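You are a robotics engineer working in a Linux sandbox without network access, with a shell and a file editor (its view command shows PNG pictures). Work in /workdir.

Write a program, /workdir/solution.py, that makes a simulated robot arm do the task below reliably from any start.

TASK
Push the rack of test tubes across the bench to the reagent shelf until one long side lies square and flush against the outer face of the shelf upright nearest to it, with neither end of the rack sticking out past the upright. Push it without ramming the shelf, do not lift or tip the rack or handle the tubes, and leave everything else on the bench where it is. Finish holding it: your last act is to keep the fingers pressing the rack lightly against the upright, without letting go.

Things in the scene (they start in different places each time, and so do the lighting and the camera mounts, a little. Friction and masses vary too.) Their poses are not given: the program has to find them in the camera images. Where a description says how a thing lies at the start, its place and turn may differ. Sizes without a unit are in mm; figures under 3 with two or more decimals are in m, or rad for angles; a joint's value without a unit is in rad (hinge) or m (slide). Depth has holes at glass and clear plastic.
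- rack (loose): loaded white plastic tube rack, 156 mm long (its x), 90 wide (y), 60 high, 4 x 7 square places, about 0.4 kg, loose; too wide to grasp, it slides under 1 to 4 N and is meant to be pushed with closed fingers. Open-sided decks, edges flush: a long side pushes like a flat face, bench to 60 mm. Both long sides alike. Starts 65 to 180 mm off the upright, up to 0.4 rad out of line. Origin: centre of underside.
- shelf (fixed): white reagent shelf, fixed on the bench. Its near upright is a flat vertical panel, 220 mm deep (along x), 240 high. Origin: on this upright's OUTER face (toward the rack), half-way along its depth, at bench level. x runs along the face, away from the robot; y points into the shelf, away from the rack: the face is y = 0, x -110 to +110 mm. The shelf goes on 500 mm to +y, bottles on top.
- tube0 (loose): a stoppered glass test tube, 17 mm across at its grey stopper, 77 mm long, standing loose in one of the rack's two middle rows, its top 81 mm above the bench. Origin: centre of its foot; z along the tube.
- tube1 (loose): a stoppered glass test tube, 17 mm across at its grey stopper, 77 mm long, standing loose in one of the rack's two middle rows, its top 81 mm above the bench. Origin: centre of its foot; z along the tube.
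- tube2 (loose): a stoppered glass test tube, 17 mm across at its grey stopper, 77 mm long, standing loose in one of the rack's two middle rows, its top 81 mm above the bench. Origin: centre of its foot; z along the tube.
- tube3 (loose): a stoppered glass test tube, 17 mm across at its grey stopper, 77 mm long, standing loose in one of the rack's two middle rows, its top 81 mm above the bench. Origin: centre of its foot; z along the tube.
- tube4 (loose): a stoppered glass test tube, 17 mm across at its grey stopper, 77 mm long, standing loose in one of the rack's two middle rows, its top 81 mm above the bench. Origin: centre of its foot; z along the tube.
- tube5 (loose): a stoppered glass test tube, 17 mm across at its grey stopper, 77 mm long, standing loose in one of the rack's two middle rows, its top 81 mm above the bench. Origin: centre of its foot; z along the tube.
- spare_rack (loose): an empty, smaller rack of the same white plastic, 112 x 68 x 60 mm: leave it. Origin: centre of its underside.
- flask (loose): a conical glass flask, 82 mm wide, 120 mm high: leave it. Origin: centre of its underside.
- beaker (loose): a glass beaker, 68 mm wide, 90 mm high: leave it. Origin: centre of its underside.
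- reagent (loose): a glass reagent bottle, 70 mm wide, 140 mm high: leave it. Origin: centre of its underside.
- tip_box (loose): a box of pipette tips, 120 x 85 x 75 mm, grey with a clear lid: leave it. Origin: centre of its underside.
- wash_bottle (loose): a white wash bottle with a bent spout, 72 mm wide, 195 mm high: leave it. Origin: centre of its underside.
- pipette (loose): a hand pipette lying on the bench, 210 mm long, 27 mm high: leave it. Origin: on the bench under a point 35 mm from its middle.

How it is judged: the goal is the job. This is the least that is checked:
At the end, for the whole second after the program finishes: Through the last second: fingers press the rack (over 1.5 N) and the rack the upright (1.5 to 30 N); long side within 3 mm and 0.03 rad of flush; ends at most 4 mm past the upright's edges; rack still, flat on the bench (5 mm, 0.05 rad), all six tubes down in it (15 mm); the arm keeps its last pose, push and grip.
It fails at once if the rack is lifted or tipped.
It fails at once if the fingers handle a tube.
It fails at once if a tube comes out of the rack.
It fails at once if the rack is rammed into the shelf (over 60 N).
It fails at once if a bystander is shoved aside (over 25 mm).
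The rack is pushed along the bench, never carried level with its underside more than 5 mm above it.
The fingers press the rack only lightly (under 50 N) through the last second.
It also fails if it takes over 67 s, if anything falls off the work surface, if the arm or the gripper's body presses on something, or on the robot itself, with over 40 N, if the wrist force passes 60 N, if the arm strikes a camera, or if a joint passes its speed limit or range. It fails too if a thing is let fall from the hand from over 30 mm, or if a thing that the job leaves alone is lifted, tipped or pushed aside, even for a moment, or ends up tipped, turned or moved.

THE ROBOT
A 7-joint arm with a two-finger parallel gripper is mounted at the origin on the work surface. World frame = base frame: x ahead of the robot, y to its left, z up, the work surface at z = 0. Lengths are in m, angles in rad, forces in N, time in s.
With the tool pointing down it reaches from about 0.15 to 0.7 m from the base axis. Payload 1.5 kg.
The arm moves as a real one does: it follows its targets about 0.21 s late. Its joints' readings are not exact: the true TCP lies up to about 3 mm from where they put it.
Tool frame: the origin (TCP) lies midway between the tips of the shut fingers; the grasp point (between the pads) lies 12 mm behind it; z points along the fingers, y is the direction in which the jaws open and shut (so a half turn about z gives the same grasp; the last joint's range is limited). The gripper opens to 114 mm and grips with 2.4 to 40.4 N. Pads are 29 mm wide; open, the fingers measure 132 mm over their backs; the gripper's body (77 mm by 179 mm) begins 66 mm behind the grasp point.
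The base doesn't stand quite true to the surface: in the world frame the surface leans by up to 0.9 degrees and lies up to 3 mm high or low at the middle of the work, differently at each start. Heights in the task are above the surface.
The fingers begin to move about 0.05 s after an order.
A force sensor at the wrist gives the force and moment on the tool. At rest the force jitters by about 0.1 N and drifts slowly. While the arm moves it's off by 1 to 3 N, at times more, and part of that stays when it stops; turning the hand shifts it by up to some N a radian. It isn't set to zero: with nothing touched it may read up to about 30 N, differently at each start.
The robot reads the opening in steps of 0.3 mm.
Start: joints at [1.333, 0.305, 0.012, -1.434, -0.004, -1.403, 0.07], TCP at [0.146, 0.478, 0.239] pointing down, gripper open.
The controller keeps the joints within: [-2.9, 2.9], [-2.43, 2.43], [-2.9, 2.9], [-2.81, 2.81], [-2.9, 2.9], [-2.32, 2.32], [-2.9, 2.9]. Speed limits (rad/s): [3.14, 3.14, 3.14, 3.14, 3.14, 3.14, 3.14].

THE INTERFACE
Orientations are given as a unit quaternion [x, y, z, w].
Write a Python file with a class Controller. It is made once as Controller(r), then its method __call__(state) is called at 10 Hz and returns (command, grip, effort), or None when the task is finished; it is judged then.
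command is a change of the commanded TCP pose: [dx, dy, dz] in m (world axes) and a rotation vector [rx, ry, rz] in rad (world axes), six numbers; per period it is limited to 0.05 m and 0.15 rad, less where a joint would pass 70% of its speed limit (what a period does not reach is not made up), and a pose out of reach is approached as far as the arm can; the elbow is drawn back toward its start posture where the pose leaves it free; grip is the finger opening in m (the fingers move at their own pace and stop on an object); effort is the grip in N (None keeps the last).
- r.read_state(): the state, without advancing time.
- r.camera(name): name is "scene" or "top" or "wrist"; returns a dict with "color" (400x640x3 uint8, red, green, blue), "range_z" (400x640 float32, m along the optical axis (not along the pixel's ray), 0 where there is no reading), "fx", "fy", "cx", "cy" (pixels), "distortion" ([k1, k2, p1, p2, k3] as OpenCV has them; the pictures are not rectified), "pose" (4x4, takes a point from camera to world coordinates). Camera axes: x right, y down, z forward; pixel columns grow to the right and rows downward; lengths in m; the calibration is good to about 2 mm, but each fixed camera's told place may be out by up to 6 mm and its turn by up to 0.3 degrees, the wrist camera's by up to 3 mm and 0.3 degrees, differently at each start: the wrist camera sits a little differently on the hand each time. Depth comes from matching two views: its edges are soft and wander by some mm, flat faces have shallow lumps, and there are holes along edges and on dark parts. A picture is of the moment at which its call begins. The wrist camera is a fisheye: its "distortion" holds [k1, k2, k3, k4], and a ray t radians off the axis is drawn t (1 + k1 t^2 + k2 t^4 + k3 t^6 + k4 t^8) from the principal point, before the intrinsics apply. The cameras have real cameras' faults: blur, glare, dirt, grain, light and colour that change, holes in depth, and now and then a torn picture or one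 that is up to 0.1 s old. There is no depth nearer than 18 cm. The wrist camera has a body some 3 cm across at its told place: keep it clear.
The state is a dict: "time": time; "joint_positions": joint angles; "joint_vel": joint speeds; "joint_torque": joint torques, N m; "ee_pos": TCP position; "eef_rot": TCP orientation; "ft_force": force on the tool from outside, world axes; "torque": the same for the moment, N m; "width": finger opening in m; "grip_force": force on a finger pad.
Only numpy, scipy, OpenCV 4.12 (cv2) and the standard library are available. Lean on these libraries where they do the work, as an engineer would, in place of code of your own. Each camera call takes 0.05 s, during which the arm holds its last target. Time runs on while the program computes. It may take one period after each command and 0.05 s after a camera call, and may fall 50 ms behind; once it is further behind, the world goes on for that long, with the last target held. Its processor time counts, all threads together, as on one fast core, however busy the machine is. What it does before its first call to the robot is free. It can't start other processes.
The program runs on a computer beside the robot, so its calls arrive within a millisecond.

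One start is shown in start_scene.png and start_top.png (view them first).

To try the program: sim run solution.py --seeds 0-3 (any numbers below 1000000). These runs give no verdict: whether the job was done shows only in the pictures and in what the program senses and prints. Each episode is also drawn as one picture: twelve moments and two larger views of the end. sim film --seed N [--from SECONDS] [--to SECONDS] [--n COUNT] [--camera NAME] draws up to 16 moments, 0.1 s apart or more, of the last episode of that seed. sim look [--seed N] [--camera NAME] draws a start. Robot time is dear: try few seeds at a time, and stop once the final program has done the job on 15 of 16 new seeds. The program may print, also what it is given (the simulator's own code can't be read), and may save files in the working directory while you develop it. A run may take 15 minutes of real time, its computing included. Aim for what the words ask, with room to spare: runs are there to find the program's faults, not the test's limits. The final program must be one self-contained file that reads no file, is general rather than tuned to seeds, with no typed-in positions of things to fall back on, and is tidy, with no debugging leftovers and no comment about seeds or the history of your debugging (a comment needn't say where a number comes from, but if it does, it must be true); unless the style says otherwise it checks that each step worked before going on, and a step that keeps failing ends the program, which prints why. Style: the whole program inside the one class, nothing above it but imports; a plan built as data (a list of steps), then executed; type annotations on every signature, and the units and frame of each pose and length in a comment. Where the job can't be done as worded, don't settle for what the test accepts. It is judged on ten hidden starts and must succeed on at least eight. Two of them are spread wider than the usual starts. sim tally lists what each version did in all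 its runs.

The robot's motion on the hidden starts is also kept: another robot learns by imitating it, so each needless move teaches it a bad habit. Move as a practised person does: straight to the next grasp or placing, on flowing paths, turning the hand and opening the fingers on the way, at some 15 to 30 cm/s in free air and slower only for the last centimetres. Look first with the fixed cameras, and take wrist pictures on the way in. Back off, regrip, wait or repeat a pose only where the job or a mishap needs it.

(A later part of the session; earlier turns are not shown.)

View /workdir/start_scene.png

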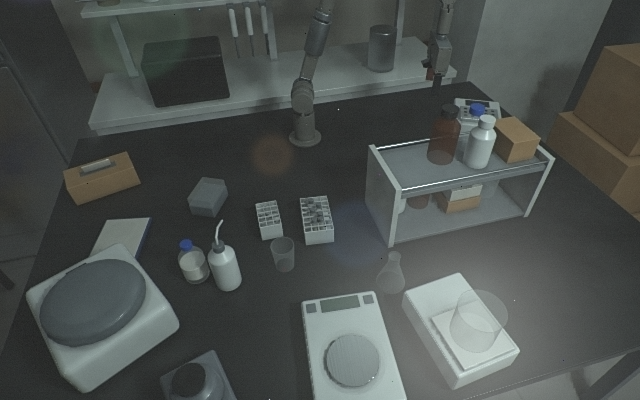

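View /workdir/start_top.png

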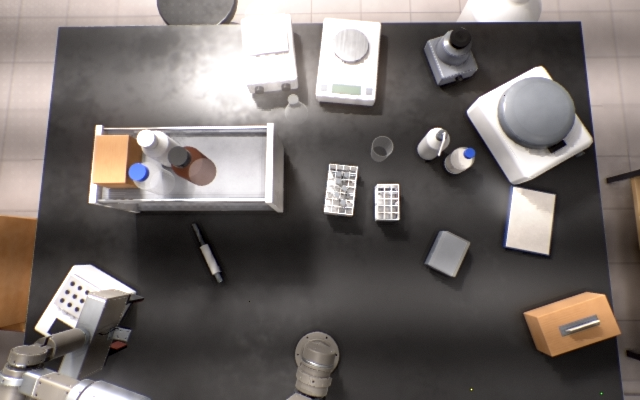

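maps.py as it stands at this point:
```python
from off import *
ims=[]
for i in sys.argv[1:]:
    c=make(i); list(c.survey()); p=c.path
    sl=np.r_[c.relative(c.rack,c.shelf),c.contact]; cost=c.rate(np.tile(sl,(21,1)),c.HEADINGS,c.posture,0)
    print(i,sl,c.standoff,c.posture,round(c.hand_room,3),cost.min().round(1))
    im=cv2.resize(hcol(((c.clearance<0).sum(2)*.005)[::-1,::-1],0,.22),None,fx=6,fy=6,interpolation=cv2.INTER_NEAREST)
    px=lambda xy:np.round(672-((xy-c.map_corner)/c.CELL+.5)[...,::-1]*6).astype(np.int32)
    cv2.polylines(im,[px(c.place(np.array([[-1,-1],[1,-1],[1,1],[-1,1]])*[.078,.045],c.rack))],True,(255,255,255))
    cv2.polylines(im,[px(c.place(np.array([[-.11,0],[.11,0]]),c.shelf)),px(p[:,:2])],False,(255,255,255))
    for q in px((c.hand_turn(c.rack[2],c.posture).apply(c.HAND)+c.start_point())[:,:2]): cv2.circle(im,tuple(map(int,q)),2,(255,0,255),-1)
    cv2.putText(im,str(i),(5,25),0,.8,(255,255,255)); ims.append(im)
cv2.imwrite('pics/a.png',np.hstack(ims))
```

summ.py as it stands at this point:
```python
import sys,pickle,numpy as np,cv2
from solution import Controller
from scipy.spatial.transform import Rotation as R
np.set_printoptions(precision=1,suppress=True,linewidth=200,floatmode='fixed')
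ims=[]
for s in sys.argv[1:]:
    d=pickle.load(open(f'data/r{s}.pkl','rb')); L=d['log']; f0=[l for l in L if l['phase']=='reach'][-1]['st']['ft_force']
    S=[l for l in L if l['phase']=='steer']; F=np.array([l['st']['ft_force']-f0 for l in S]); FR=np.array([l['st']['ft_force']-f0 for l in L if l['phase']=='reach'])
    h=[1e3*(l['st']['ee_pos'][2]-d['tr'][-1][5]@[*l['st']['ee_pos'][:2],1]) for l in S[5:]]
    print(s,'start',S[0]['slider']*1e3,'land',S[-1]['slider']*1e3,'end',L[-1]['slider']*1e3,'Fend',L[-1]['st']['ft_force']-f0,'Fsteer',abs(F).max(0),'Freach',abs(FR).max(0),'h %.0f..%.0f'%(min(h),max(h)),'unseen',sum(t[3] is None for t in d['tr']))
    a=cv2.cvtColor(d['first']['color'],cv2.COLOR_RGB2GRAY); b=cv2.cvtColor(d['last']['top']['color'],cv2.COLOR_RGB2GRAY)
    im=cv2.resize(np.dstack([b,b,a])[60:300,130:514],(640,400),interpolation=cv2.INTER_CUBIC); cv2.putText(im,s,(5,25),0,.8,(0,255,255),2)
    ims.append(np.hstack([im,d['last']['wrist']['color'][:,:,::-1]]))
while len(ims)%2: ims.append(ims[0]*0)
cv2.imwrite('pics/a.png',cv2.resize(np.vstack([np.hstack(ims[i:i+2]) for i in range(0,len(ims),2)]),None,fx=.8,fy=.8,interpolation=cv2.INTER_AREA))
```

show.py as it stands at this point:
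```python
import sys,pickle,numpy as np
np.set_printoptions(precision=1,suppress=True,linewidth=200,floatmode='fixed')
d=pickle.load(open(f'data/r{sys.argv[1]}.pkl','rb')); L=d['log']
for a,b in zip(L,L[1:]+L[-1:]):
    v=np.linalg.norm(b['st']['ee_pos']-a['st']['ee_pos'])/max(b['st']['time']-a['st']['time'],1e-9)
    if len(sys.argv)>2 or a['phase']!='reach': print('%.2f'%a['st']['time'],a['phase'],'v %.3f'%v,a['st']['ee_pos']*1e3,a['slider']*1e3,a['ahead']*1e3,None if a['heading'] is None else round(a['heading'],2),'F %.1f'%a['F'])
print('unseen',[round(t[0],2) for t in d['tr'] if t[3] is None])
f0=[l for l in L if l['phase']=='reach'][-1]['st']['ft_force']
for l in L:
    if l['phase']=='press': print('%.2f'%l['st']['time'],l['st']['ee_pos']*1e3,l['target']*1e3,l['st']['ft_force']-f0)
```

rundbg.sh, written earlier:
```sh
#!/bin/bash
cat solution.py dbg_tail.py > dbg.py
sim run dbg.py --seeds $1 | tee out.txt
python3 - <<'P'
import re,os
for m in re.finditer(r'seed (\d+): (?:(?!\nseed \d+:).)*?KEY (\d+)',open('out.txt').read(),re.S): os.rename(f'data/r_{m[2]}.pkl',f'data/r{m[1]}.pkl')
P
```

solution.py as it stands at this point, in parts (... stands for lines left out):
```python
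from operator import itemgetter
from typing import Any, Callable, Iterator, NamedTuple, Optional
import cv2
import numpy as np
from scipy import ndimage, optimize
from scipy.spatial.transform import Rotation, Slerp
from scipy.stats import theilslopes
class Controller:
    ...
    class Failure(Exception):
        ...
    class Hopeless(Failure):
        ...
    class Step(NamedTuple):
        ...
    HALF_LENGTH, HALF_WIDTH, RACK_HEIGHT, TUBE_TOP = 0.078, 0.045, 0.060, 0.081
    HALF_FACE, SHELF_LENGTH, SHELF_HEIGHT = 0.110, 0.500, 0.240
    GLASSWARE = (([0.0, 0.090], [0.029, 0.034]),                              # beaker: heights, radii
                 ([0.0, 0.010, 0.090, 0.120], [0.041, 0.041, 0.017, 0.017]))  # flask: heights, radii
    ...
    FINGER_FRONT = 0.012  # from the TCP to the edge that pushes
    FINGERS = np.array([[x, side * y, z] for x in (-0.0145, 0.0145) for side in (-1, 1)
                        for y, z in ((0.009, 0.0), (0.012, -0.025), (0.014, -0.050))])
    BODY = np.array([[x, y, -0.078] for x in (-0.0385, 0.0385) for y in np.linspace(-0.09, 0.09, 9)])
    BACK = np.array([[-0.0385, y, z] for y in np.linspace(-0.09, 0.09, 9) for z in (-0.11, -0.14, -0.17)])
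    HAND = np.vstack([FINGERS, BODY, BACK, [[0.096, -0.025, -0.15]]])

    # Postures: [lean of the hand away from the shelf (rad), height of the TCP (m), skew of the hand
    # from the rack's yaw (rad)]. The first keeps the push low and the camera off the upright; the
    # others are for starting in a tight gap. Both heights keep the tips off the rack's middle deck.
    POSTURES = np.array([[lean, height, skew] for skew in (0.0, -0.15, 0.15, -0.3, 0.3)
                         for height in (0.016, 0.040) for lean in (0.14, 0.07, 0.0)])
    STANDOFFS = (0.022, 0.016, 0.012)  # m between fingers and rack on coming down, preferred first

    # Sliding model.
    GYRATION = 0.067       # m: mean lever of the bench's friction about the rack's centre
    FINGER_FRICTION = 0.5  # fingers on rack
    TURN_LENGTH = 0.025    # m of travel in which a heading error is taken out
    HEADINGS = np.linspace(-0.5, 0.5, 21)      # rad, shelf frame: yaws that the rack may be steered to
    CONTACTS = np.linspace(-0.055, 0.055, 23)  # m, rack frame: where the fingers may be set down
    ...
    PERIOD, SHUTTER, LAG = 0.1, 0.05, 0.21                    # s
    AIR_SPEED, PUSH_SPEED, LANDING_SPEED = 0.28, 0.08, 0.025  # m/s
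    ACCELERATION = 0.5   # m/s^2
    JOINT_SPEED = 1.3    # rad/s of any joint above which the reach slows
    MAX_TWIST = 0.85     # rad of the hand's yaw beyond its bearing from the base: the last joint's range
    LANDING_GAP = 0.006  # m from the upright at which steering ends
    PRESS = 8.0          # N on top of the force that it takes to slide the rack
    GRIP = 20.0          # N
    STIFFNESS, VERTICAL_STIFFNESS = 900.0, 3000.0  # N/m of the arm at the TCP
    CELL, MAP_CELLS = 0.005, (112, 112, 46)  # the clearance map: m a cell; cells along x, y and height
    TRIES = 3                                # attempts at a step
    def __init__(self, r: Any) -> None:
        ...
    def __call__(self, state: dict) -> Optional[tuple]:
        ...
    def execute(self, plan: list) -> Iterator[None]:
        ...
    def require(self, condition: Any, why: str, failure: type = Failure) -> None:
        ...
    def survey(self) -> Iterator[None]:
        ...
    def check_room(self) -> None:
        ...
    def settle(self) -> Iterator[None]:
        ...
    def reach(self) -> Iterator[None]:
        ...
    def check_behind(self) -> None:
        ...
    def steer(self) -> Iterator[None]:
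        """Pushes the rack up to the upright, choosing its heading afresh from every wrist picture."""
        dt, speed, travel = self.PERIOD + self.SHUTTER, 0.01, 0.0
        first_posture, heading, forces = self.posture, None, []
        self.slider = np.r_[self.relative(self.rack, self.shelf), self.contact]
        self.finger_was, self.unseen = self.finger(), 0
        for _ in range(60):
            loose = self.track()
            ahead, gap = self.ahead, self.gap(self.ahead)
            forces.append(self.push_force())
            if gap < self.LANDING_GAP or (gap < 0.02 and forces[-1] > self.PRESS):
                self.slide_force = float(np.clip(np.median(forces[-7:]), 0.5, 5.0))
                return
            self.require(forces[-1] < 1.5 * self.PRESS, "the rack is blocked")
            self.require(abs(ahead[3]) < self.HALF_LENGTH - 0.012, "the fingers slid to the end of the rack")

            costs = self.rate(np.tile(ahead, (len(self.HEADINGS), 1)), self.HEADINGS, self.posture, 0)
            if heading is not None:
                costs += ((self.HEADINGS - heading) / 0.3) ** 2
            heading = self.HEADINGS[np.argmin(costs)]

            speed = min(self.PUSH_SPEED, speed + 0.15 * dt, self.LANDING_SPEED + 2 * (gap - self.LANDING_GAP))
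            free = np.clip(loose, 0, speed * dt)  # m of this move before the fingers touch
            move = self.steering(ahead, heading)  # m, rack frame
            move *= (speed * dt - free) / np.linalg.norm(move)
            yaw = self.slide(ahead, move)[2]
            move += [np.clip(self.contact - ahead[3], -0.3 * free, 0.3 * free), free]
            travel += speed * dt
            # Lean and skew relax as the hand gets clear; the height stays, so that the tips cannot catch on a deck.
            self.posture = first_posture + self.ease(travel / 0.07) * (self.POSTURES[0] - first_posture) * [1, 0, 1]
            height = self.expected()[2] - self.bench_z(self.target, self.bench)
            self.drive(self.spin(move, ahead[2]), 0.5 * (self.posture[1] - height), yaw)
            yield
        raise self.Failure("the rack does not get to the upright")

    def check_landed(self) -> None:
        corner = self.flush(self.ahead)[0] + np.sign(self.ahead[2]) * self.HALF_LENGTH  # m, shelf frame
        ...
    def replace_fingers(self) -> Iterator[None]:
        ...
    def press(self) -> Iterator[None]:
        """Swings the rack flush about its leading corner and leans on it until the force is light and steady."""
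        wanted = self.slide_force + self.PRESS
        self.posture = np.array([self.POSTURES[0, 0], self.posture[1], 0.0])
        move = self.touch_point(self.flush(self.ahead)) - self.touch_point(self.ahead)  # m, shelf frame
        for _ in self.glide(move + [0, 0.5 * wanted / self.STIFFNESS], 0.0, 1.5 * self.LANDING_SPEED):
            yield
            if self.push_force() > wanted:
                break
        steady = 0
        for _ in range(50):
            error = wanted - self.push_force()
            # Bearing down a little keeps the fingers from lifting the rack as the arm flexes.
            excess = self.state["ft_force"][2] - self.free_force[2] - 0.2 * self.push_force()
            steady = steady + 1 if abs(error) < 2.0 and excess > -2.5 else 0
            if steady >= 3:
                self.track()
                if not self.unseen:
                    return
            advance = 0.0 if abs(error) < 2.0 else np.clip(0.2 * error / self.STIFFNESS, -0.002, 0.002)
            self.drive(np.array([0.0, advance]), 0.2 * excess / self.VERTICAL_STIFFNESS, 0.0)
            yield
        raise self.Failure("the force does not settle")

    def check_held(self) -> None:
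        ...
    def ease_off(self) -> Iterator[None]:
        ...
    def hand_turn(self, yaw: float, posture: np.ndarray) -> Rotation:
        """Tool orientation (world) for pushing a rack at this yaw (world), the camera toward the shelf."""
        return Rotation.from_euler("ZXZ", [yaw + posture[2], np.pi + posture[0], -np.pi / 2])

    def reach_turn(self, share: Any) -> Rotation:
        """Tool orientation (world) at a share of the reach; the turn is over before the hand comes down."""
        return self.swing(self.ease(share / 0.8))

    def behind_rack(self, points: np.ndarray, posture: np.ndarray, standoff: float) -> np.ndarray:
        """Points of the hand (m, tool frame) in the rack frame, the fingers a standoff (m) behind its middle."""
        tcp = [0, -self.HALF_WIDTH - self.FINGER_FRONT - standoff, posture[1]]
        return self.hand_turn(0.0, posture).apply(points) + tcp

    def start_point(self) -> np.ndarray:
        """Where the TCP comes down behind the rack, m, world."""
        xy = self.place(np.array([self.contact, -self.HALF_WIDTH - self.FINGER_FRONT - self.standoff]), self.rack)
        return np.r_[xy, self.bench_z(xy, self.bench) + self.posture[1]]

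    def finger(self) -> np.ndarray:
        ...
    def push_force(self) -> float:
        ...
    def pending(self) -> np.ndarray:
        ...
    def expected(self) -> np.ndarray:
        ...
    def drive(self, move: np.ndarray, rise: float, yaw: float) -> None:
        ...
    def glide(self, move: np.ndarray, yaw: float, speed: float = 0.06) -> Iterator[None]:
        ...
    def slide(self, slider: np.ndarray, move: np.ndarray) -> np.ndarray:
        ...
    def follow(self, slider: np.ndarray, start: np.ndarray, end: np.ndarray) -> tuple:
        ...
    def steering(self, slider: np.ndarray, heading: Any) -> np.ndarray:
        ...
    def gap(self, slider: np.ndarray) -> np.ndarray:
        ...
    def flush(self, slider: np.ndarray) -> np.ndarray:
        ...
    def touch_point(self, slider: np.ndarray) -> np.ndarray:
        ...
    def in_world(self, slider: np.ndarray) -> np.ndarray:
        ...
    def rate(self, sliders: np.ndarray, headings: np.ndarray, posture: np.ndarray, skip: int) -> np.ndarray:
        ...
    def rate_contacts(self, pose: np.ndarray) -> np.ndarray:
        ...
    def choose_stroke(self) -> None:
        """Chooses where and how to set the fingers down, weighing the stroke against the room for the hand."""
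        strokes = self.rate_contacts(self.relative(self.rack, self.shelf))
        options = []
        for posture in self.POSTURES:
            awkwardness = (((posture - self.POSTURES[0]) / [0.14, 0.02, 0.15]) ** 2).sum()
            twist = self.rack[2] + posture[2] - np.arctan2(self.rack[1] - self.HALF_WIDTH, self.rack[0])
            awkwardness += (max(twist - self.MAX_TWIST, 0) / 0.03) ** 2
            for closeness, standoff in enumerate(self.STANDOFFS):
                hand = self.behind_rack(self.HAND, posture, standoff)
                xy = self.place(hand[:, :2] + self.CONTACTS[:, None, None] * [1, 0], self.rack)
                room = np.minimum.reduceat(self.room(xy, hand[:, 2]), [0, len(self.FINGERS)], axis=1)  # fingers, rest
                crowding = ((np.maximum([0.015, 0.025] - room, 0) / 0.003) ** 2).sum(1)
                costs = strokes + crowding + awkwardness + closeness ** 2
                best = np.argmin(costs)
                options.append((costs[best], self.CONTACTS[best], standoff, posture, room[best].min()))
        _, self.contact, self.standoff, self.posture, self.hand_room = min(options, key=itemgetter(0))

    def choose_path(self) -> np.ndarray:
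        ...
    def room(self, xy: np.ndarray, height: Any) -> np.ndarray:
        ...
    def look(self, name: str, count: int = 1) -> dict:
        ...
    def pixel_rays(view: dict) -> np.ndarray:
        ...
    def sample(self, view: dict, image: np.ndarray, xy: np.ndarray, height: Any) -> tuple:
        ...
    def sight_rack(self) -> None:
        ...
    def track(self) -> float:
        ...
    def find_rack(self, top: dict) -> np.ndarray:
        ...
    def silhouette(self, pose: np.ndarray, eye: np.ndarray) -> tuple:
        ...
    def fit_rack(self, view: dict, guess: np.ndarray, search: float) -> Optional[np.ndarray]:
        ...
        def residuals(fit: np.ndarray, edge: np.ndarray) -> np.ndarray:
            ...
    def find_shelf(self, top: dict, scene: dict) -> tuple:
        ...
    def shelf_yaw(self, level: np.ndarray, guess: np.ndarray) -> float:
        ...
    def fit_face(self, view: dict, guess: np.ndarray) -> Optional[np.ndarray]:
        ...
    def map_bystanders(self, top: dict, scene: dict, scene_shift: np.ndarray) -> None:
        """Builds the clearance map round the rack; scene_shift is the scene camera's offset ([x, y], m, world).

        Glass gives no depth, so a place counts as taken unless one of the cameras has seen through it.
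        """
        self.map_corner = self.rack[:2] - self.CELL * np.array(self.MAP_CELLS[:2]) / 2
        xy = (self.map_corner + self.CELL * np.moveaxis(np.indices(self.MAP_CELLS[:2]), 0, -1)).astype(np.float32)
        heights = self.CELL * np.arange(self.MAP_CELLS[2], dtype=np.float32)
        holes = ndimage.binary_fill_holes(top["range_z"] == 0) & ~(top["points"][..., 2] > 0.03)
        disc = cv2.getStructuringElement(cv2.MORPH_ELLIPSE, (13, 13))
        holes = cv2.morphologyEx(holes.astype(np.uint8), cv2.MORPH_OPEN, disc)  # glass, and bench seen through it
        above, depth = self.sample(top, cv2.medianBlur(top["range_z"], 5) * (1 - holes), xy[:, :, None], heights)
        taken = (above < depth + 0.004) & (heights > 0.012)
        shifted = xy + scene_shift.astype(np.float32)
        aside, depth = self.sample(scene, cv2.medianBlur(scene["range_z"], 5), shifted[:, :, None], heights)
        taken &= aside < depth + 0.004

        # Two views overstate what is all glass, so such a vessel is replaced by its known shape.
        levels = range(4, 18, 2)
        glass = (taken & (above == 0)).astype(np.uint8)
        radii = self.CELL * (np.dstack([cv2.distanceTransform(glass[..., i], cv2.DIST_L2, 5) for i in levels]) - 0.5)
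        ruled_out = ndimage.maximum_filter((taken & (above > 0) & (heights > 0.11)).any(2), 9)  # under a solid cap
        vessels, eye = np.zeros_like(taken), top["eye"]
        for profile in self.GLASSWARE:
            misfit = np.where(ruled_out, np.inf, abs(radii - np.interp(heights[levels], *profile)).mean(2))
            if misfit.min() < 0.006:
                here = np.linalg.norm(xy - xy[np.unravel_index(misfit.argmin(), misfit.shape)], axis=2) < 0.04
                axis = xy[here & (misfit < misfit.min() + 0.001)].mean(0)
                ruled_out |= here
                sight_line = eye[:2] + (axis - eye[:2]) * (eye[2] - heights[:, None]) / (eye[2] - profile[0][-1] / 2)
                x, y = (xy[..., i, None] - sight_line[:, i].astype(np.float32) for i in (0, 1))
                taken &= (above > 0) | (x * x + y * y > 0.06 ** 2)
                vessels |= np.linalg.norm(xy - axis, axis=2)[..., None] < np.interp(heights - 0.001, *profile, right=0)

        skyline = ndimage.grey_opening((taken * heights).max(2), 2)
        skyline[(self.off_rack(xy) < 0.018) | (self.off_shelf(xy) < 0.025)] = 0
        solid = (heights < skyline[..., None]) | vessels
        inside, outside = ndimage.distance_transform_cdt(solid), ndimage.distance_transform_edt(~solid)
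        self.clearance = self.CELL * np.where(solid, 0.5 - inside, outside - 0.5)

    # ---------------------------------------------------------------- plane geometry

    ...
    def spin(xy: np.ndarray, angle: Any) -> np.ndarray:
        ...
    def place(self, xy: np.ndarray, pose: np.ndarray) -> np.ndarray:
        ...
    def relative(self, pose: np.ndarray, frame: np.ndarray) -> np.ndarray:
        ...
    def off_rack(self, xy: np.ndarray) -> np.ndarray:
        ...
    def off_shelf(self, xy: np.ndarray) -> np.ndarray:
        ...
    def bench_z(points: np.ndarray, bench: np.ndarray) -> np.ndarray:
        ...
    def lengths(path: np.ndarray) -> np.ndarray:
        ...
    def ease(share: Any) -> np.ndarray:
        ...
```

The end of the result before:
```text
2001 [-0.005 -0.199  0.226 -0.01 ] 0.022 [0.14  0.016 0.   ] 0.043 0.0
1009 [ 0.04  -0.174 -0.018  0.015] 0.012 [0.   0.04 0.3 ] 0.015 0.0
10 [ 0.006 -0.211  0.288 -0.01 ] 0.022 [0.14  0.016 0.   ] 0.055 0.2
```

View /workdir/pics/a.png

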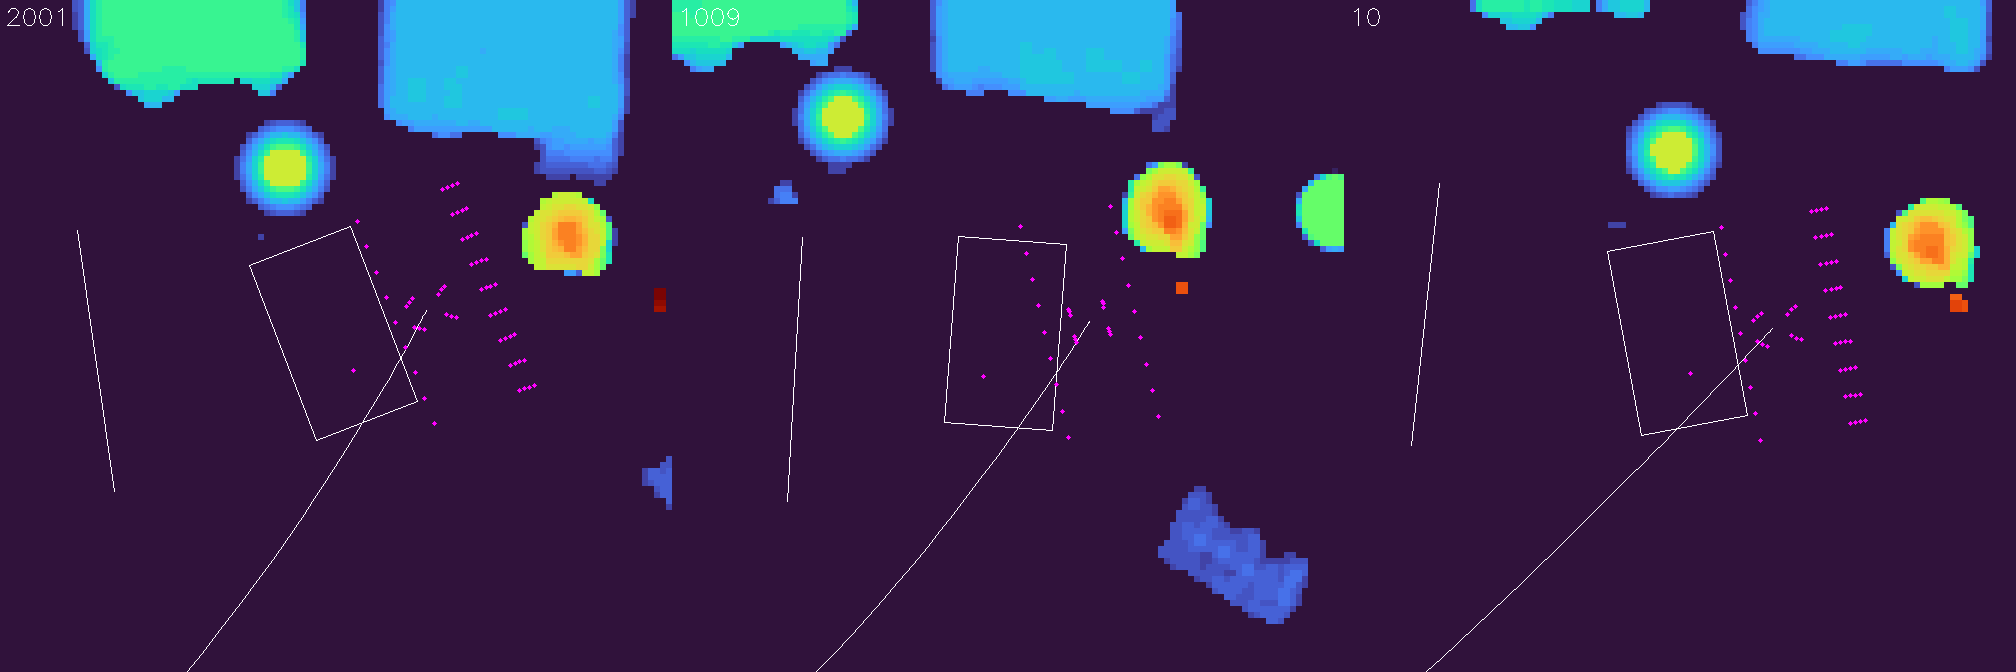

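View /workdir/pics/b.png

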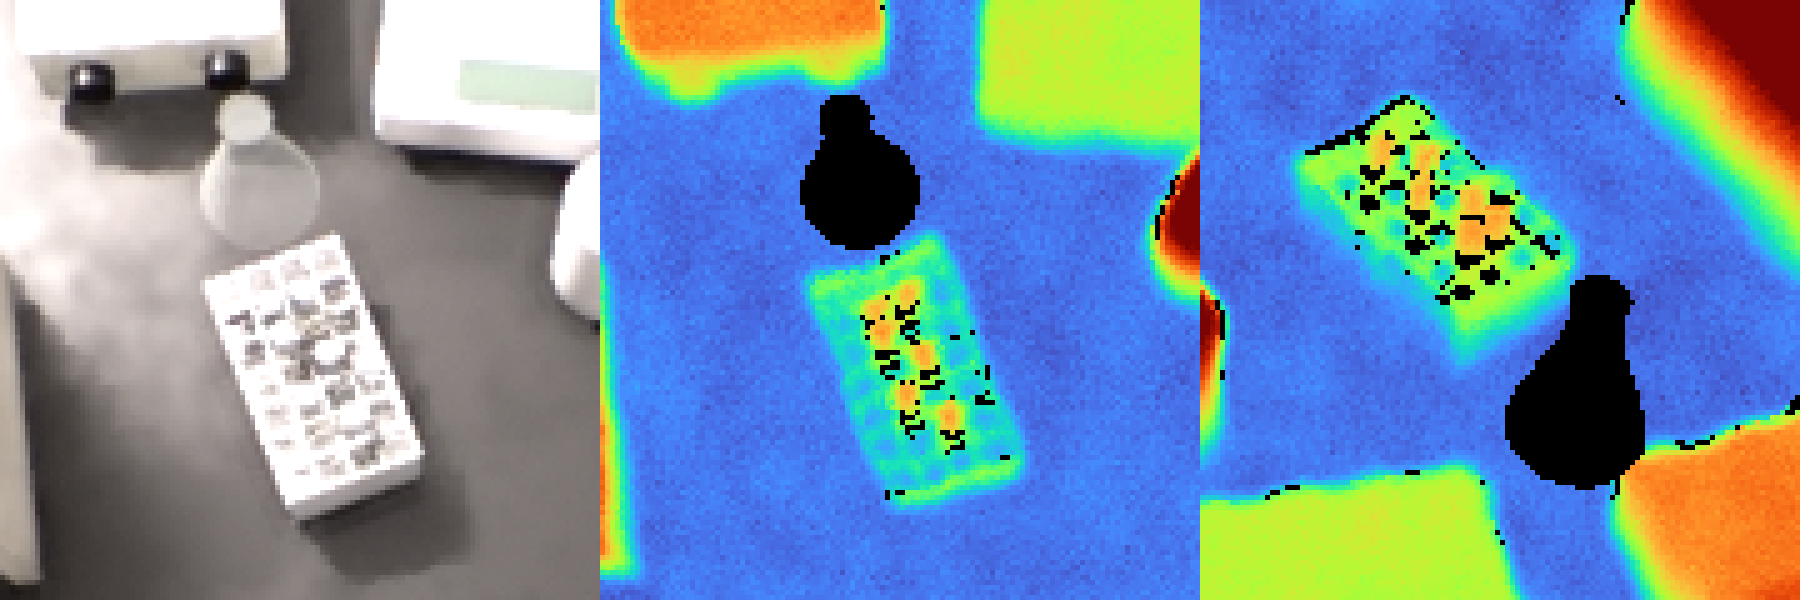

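```bash
cd /workdir; python3 - <<'E'
s=open('solution.py').read()
def rep(a,b,n=1):
    global s
    assert s.count(a)==n,(s.count(a),a)
    s=s.replace(a,b)
rep('''        skyline = ndimage.grey_opening((taken * heights).max(2), 2)
        skyline[(self.off_rack(xy) < 0.018) | (self.off_shelf(xy) < 0.025)] = 0
''','''        # Low things are taken from the top camera alone, as high as a rack: shadows would pass for them.
        skyline = ndimage.grey_opening((taken * heights * (heights > self.RACK_HEIGHT)).max(2), 2)
        low = ((top["points"][..., 2] > 0.012) & (top["points"][..., 2] < self.TUBE_TOP)).astype(np.uint8)
        low = cv2.morphologyEx(cv2.medianBlur(low, 5), cv2.MORPH_OPEN, np.ones((5, 5)))
        skyline = np.maximum(skyline, self.RACK_HEIGHT * self.sample(top, low, xy, 0.045)[0])
        skyline[(self.off_rack(xy) < 0.02) | (self.off_shelf(xy) < 0.025)] = 0
''')
rep('''for skew in (0.0, -0.15, 0.15, -0.3, 0.3)
                         for height in (0.016, 0.040) for lean in (0.14, 0.07, 0.0)])''','''for skew in (0.0, -0.2, 0.2, -0.4, 0.4, -0.6, 0.6)
                         for height in (0.016, 0.040) for lean in (0.14, 0.07, 0.0, -0.08, -0.16)])''')
rep('''    def behind_rack(self, points: np.ndarray, posture: np.ndarray, standoff: float) -> np.ndarray:
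        """Points of the hand (m, tool frame) in the rack frame, the fingers a standoff (m) behind its middle."""
        tcp = [0, -self.HALF_WIDTH - self.FINGER_FRONT - standoff, posture[1]]
        return self.hand_turn(0.0, posture).apply(points) + tcp
''','''    def behind_rack(self, points: np.ndarray, posture: np.ndarray, standoff: float) -> np.ndarray:
        """Points of the hand (m, tool frame) in the rack frame, the fingers a standoff (m) behind its middle."""
        lean, height, skew = posture
        front = self.FINGER_FRONT + 0.006 * abs(skew) + max(-lean, 0) * (self.RACK_HEIGHT - height)
        return self.hand_turn(0.0, posture).apply(points) + [0, -self.HALF_WIDTH - front - standoff, height]
''')
rep('''        xy = self.place(np.array([self.contact, -self.HALF_WIDTH - self.FINGER_FRONT - self.standoff]), self.rack)
''','''        tcp = self.behind_rack(np.zeros(3), self.posture, self.standoff)
        xy = self.place(tcp[:2] + [self.contact, 0], self.rack)
''')
rep("dt, speed, travel = self.PERIOD + self.SHUTTER, 0.01, 0.0","dt, speed, relaxed = self.PERIOD + self.SHUTTER, 0.01, 0.0")
rep('''            travel += speed * dt
            # Lean and skew relax as the hand gets clear; the height stays, so that the tips cannot catch on a deck.
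            self.posture = first_posture + self.ease(travel / 0.07) * (self.POSTURES[0] - first_posture) * [1, 0, 1]
''','''
            # Lean and skew relax as the hand gets clear; the height stays, so that the tips cannot catch on a deck.
            share = relaxed + speed * dt / 0.07
            posture = first_posture + self.ease(share) * (self.POSTURES[0] - first_posture) * [1, 0, 1]
            hand = self.behind_rack(self.HAND, posture, max(loose, 0))
            room = self.room(self.place(hand[:, :2] + [ahead[3], 0], self.in_world(ahead)), hand[:, 2])
            if room.min() > 0.025 or gap < 0.06:
                relaxed, self.posture = share, posture
''')
rep('''            excess = self.state["ft_force"][2] - self.free_force[2] - 0.2 * self.push_force()
            steady = steady + 1 if abs(error) < 2.0 and excess > -2.5 else 0
''','''            bearing = self.state["ft_force"][2] - self.free_force[2]
            steady = steady + 1 if abs(error) < 2.0 and bearing > -2.5 else 0
''')
rep('''            self.drive(np.array([0.0, advance]), 0.2 * excess / self.VERTICAL_STIFFNESS, 0.0)''','''            rise = 0.2 * (bearing - 0.2 * self.push_force()) / self.VERTICAL_STIFFNESS
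            self.drive(np.array([0.0, advance]), rise, 0.0)''')
rep("/ [0.14, 0.02, 0.15]","/ [0.14, 0.02, 0.2]")
open('solution.py','w').write(s)
E
awk 'length>120' solution.py;  OMP_NUM_THREADS=1 python3 off.py | grep -vE "so 0.022 \[0.14  0.016 0.   \] room 0.(0[3-9]|1).* cost 0"; cp pics/a.png pics/b.png; python3 maps.py 2003 2001 1009
```

View /workdir/pics/a.png

View /workdir/pics/b.png

```text
3 [ 0.041 -0.221 -0.317  0.02 ] so 0.016 [0.   0.04 0.2 ] room 0.024 head 0.05 end 0.101 cost 0.1 len 0.84 t 0.43 0.03
8 [ 0.045 -0.191 -0.106  0.02 ] so 0.022 [0.14  0.016 0.   ] room 0.027 head -0.05 end 0.065 cost 0.1 len 0.85 t 0.26 0.02
9 [ 0.028 -0.146  0.324 -0.005] so 0.022 [0.14  0.016 0.   ] room 0.029 head 0.00 end 0.135 cost 0.1 len 0.85 t 0.27 0.01
20 [-0.007 -0.218  0.39  -0.015] so 0.012 [-0.16  0.04  0.2 ] room 0.019 head 0.00 end 0.010 cost 0.0 len 0.87 t 0.35 0.02
26 [ 0.037 -0.177 -0.254  0.025] so 0.022 [0.14  0.016 0.   ] room 0.026 head 0.00 end 0.063 cost 0.1 len 0.82 t 0.27 0.02
27 [ 0.057 -0.156 -0.225  0.04 ] so 0.022 [0.14  0.016 0.2  ] room 0.025 head -0.50 end 1.879 cost 1.9 len 0.79 t 0.27 0.01
31 [ 0.027 -0.225 -0.258  0.015] so 0.022 [0.07 0.04 0.  ] room 0.020 head 0.00 end 0.003 cost 0.0 len 0.88 t 0.26 0.01
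2003 [ 0.057 -0.212 -0.208  0.015] 0.012 [-0.16  0.04  0.6 ] 0.011 5.9
2001 [-0.005 -0.199  0.226 -0.01 ] 0.022 [0.14  0.016 0.   ] 0.042 0.0
1009 [ 0.04  -0.174 -0.018  0.015] 0.016 [-0.08  0.04  0.4 ] 0.021 0.0
```

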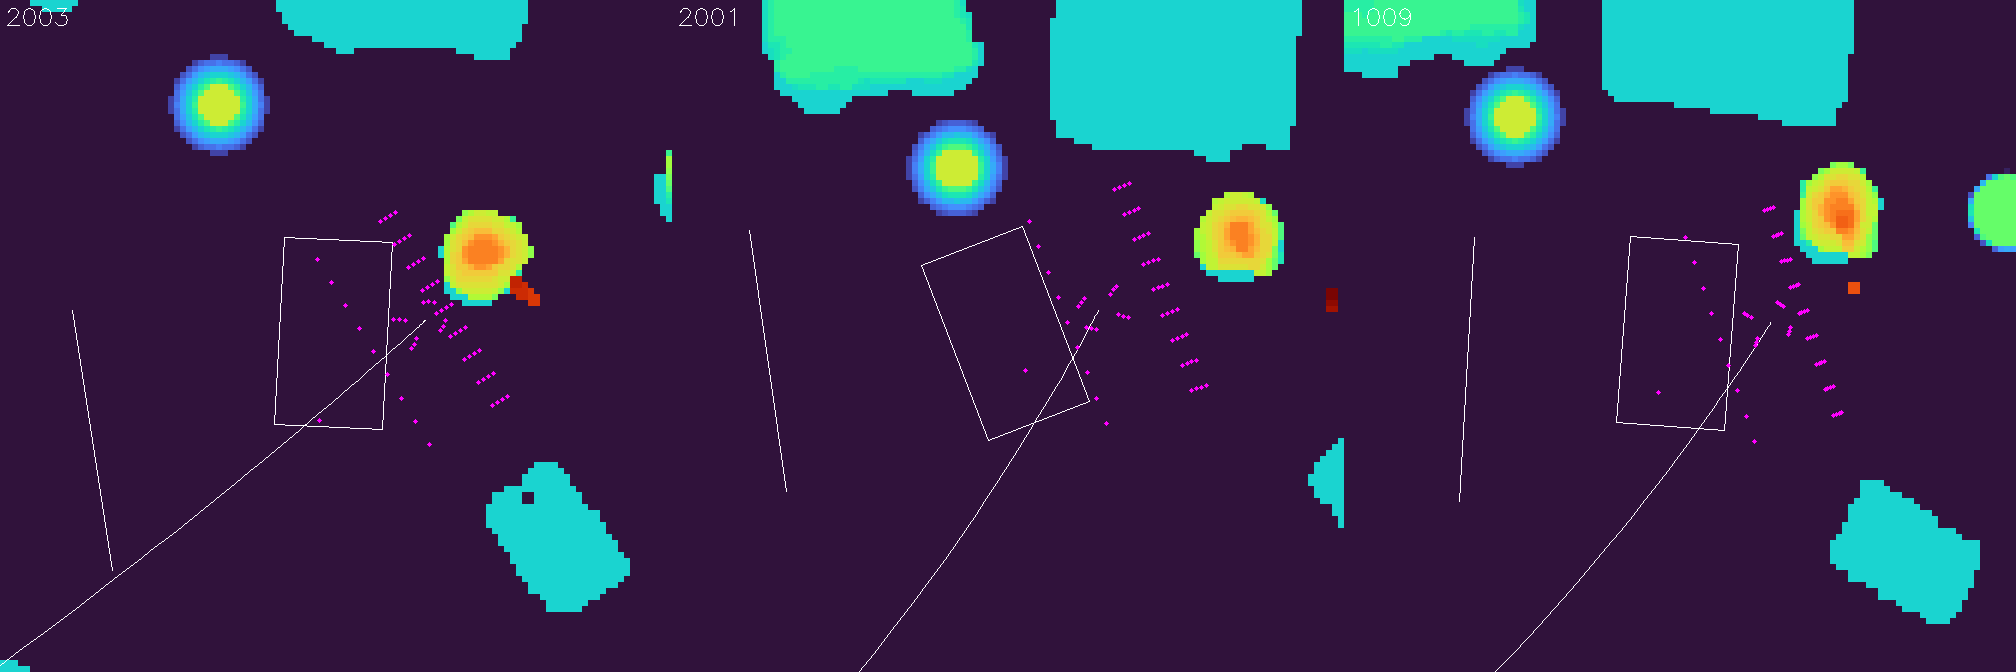

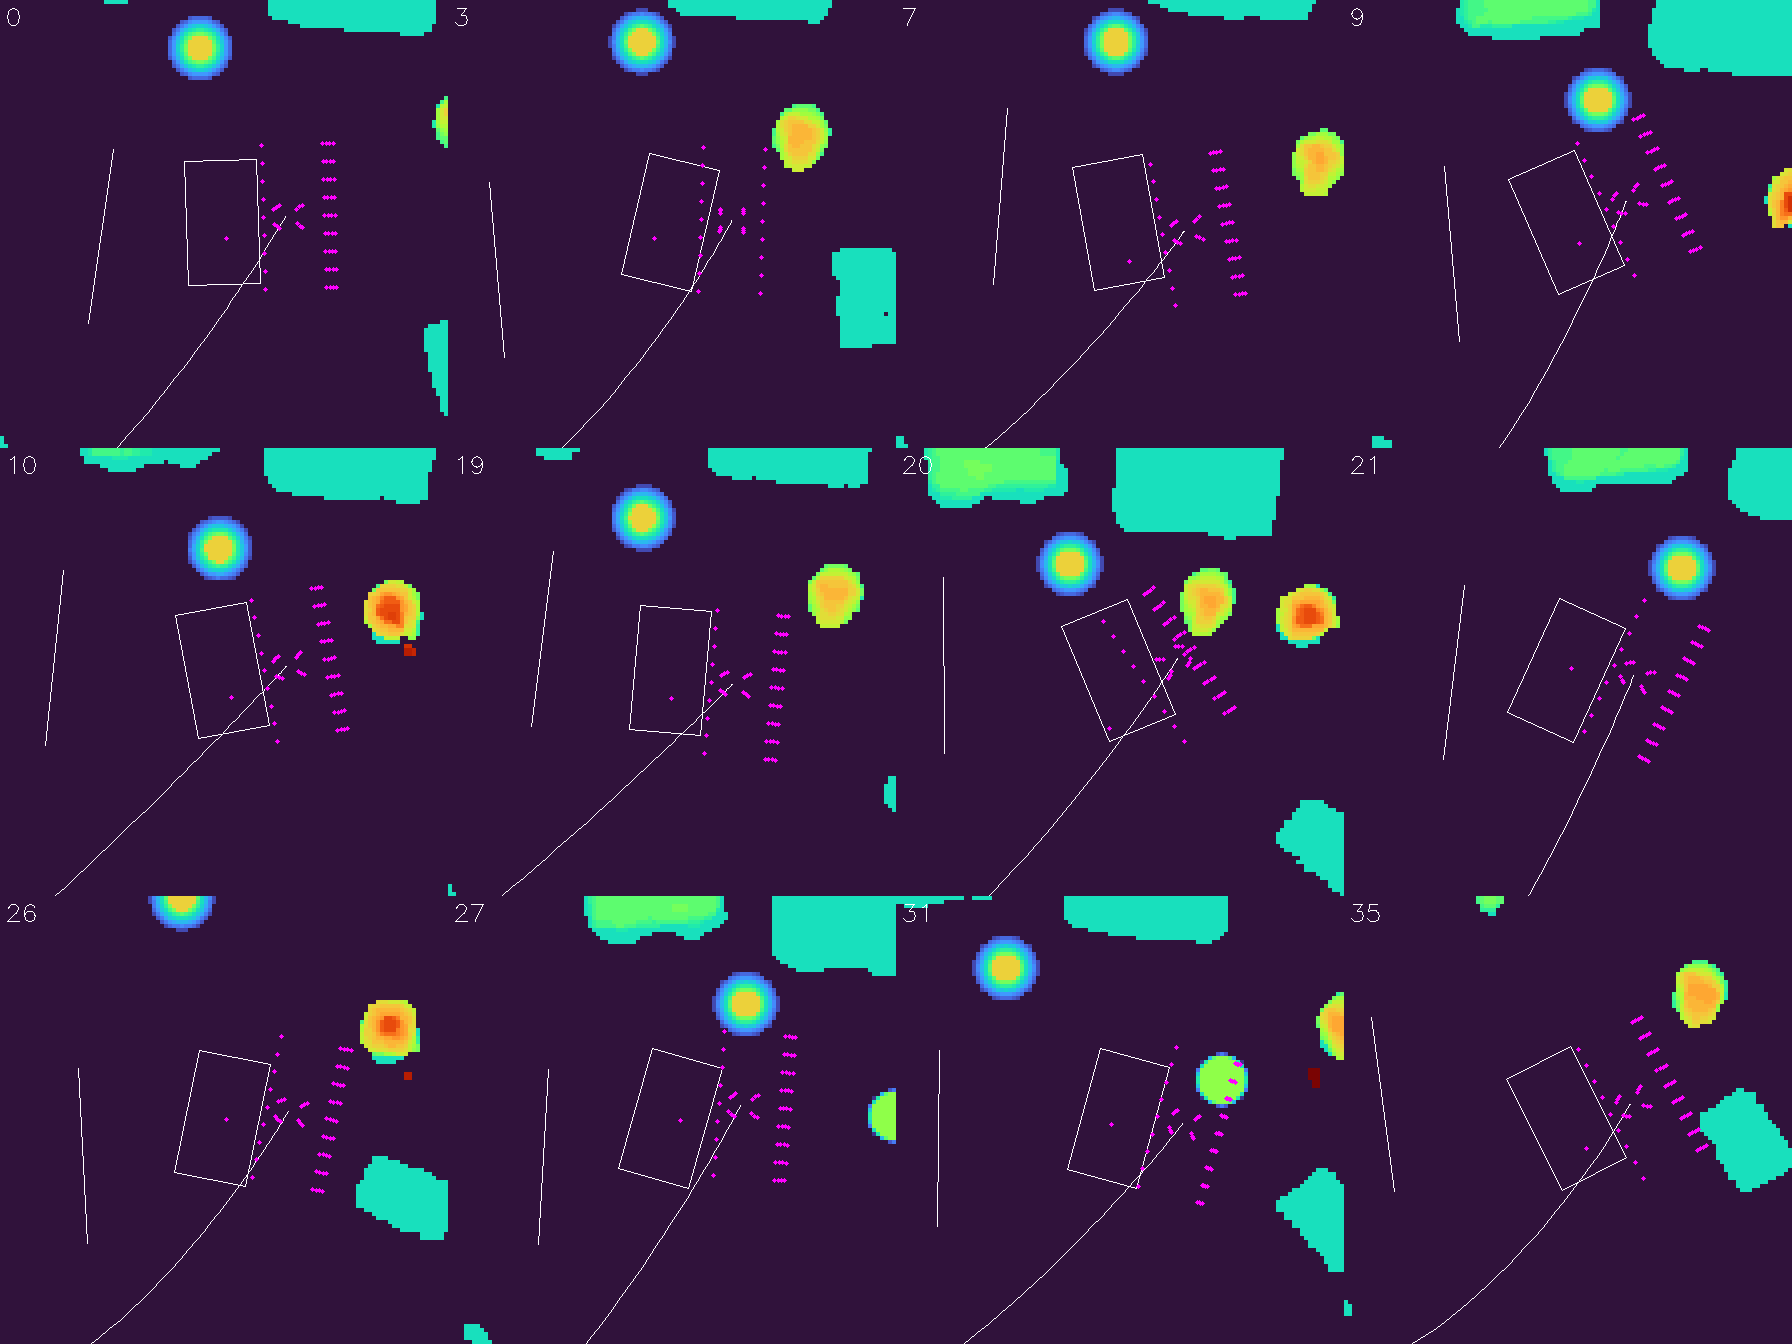

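```bash
cd /workdir; python3 - <<'E'
s=open('solution.py').read()
a='''    # others are for starting in a tight gap. Both heights keep the tips off the rack's middle deck.
'''
assert a in s
s=s.replace(a,'''    # others are for starting in a tight gap. Both heights keep the tips off the rack's middle deck,
    # and only at the greater one does a forward lean keep the body well above the tubes.
''')
a="for height in (0.016, 0.040) for lean in (0.14, 0.07, 0.0, -0.08, -0.16)])"
assert a in s
s=s.replace(a,"""for height, leans in ((0.016, (0.14, 0.07)), (0.040, (0.14, 0.07, 0.0, -0.08, -0.16)))
                         for lean in leans])""")
open('solution.py','w').write(s)
E
./rundbg.sh 2003,2001,20 | grep -v drawn; python3 summ.py 2003 2001 20; python3 show.py 2003 | cut -c1-130 | head -32; sim film --seed 2003 --from 3 --to 7.5 --n 16 --camera wrist
```

View /workdir/pics/a.png

```text
seed 2003: ran (9.67 s, 0.12 s of it while the program computed)
  peaks (forces smoothed over 0.04 s; joint_speed as a share of its limit): {'wrist_N': 15.57, 'joint_speed': 0.72}
  printed:
    Holding the rack with 8.5 N, -1 mm off centre, -0.001 rad off square, gap -3.5 mm.
    KEY 2534315495 [('survey', 0.0), ('reach', 0.38), ('steer', 3.88), ('press', 7.22)] contact 0.015000000000000006 0.012 [0.14 0.04 0.  ] room 0.011
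seed 2001: ran (9.41 s, 0.21 s of it while the program computed)
  peaks (forces smoothed over 0.04 s; joint_speed as a share of its limit): {'wrist_N': 8.97, 'joint_speed': 0.4}
  printed:
    Holding the rack with 7.2 N, +0 mm off centre, +0.004 rad off square, gap +1.8 mm.
    KEY 966465754 [('survey', 0.0), ('reach', 0.46), ('steer', 4.16), ('press', 6.76)] contact -0.010000000000000002 0.022 [0.14  0.016 0.   ] room 0.042
seed 20: ran (9.57 s, 0.12 s of it while the program computed)
  peaks (forces smoothed over 0.04 s; joint_speed as a share of its limit): {'wrist_N': 11.1, 'joint_speed': 0.42}
  printed:
    Holding the rack with 7.4 N, -4 mm off centre, +0.007 rad off square, gap -1.5 mm.
    KEY 1743548787 [('survey', 0.0), ('reach', 0.38), ('steer', 3.98), ('press', 7.03)] contact -0.015 0.012 [0.14 0.04 0.  ] room 0.019
3 run
2003 start [  55.7 -211.0 -211.2   11.2] land [  4.2 -64.0  44.9   8.6] end [ -1.2 -41.6  -1.4   9.8] Fend [ 2.5 -8.2 -0.1] Fsteer [1.2 1.5 2.5] Freach [12.7  3.3  4.2] h 40..43 unseen 0
2001 start [  -5.1 -198.7  233.3   -6.9] land [  -5.0  -78.3 -108.1  -12.6] end [  0.1 -47.0   3.7 -12.7] Fend [-2.7 -7.6  0.1] Fsteer [1.3 1.2 1.5] Freach [1.9 2.7 1.9] h 11..19 unseen 0
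20 start [  -9.3 -217.9  394.4  -18.7] land [-10.4 -66.8  -3.0 -14.5] end [ -4.2 -44.1   7.2 -13.2] Fend [-0.8 -7.4  4.9] Fsteer [1.6 1.7 1.9] Freach [3.5 4.4 1.3] h 38..46 unseen 0
3.88 steer v 0.090 [ 589.7 -118.8   74.1] [  55.7 -211.0 -211.2   11.2] [  55.7 -211.0 -211.2   11.8] None F -0.2
4.03 steer v 0.073 [ 591.8 -119.2   60.8] [  55.5 -211.2 -209.1   13.4] [  55.5 -211.2 -209.1   14.9] None F 0.3
4.17 steer v 0.059 [ 592.7 -116.8   50.2] [  55.6 -211.1 -209.8   14.2] [  55.6 -211.1 -209.8   14.4] None F -0.6
4.33 steer v 0.061 [ 593.2 -111.3   43.2] [  55.7 -211.0 -212.5   14.4] [  56.4 -209.1 -201.2   17.9] None F 0.5
4.47 steer v 0.067 [ 596.3 -103.3   40.0] [  56.2 -210.0 -203.0   16.1] [  60.9 -203.6 -140.9   17.8] None F 1.2
4.62 steer v 0.094 [600.7 -94.6  37.6] [  58.3 -202.5 -144.2   16.1] [  62.8 -196.2  -81.9   17.9] None F 0.9
4.78 steer v 0.086 [608.6 -83.0  36.8] [  62.4 -193.7  -52.3   16.2] [  66.1 -187.1    8.8   18.6] None F 1.0
4.92 steer v 0.079 [615.8 -72.2  37.1] [  66.0 -186.1   40.8   16.0] [  65.9 -176.1   80.7   16.4] None F 0.5
5.08 steer v 0.075 [618.4 -60.6  37.7] [  66.8 -177.2  113.9   15.8] [  62.9 -166.4  126.6   15.5] None F 0.9
5.22 steer v 0.067 [616.4 -49.5  38.3] [  65.1 -168.3  170.6   14.9] [  58.0 -157.4  158.2   14.9] None F 0.2
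5.38 steer v 0.078 [612.0 -40.4  38.6] [  63.5 -162.5  199.6   13.9] [  55.8 -151.9  182.1   13.9] None F 0.9
5.53 steer v 0.074 [603.6 -32.1  38.5] [  57.2 -151.9  212.2   13.3] [  49.3 -141.5  191.9   13.3] None F 1.1
5.67 steer v 0.069 [595.4 -24.9  37.3] [  51.8 -144.4  211.6   12.9] [  43.8 -134.1  189.1   12.9] None F 1.6
5.83 steer v 0.097 [587.7 -18.0  36.4] [  46.6 -137.2  208.4   12.9] [  38.7 -127.0  185.5   12.9] None F 1.1
5.97 steer v 0.081 [574.9 -11.0  36.7] [  37.7 -127.6  165.5   12.6] [  30.2 -117.3  140.2   12.3] None F -0.2
6.12 steer v 0.095 [564.8  -4.6  38.8] [  31.3 -118.9  142.7   11.1] [  24.5 -107.8  120.5   11.1] None F 0.8
6.28 steer v 0.078 [555.7   6.3  39.7] [  25.0 -106.5  132.3   10.8] [ 17.9 -95.8 104.2  10.8] None F -0.1
6.42 steer v 0.078 [546.9  14.0  40.0] [ 19.5 -96.7  99.1  10.4] [ 13.0 -85.6  72.0  10.4] None F -0.0
6.58 steer v 0.077 [538.4  22.1  39.7] [ 13.7 -87.0  71.6  10.5] [  8.7 -74.9  59.1  10.5] None F 0.2
6.72 steer v 0.071 [531.2  31.2  39.3] [  9.0 -76.8  58.1  10.3] [  5.6 -66.7  53.1  10.3] None F 0.7
6.88 steer v 0.050 [525.3  40.0  38.3] [  5.4 -67.1  50.7  10.0] [  3.1 -59.3  48.9  10.0] None F 0.3
7.03 steer v 0.047 [521.3  46.3  37.8] [  4.2 -64.0  44.9   8.6] [  2.8 -58.3  43.7   8.6] None F 0.8
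7.17 press v 0.038 [518.5  52.7  37.5] [  1.4 -53.7  42.0   9.7] [  0.2 -48.4  43.9   9.7] None F 0.8
7.33 press v 0.027 [516.4  58.0  37.4] [  1.4 -53.7  42.0   9.7] [  0.2 -48.4  43.9   9.7] None F 1.0
7.42 press v 0.025 [515.3  60.4  37.4] [  1.4 -53.7  42.0   9.7] [  0.2 -48.4  43.9   9.7] None F 0.8
7.53 press v 0.020 [513.5  62.2  37.3] [  1.4 -53.7  42.0   9.7] [  0.2 -48.4  43.9   9.7] None F 1.0
7.62 press v 0.002 [512.0  63.5  37.3] [  1.4 -53.7  42.0   9.7] [  0.2 -48.4  43.9   9.7] None F 1.7
7.72 press v 0.001 [511.8  63.5  37.5] [  1.4 -53.7  42.0   9.7] [  0.2 -48.4  43.9   9.7] None F 2.1
7.83 press v 0.000 [511.8  63.5  37.5] [  1.4 -53.7  42.0   9.7] [  0.2 -48.4  43.9   9.7] None F 5.0
7.92 press v 0.000 [511.7  63.5  37.5] [  1.4 -53.7  42.0   9.7] [  0.2 -48.4  43.9   9.7] None F 6.1
8.03 press v 0.000 [511.7  63.5  37.6] [  1.4 -53.7  42.0   9.7] [  0.2 -48.4  43.9   9.7] None F 6.8
8.12 press v 0.000 [511.7  63.5  37.6] [  1.4 -53.7  42.0   9.7] [  0.2 -48.4  43.9   9.7] None F 7.7
picture: /workdir/pics/part_2_2003.png
```

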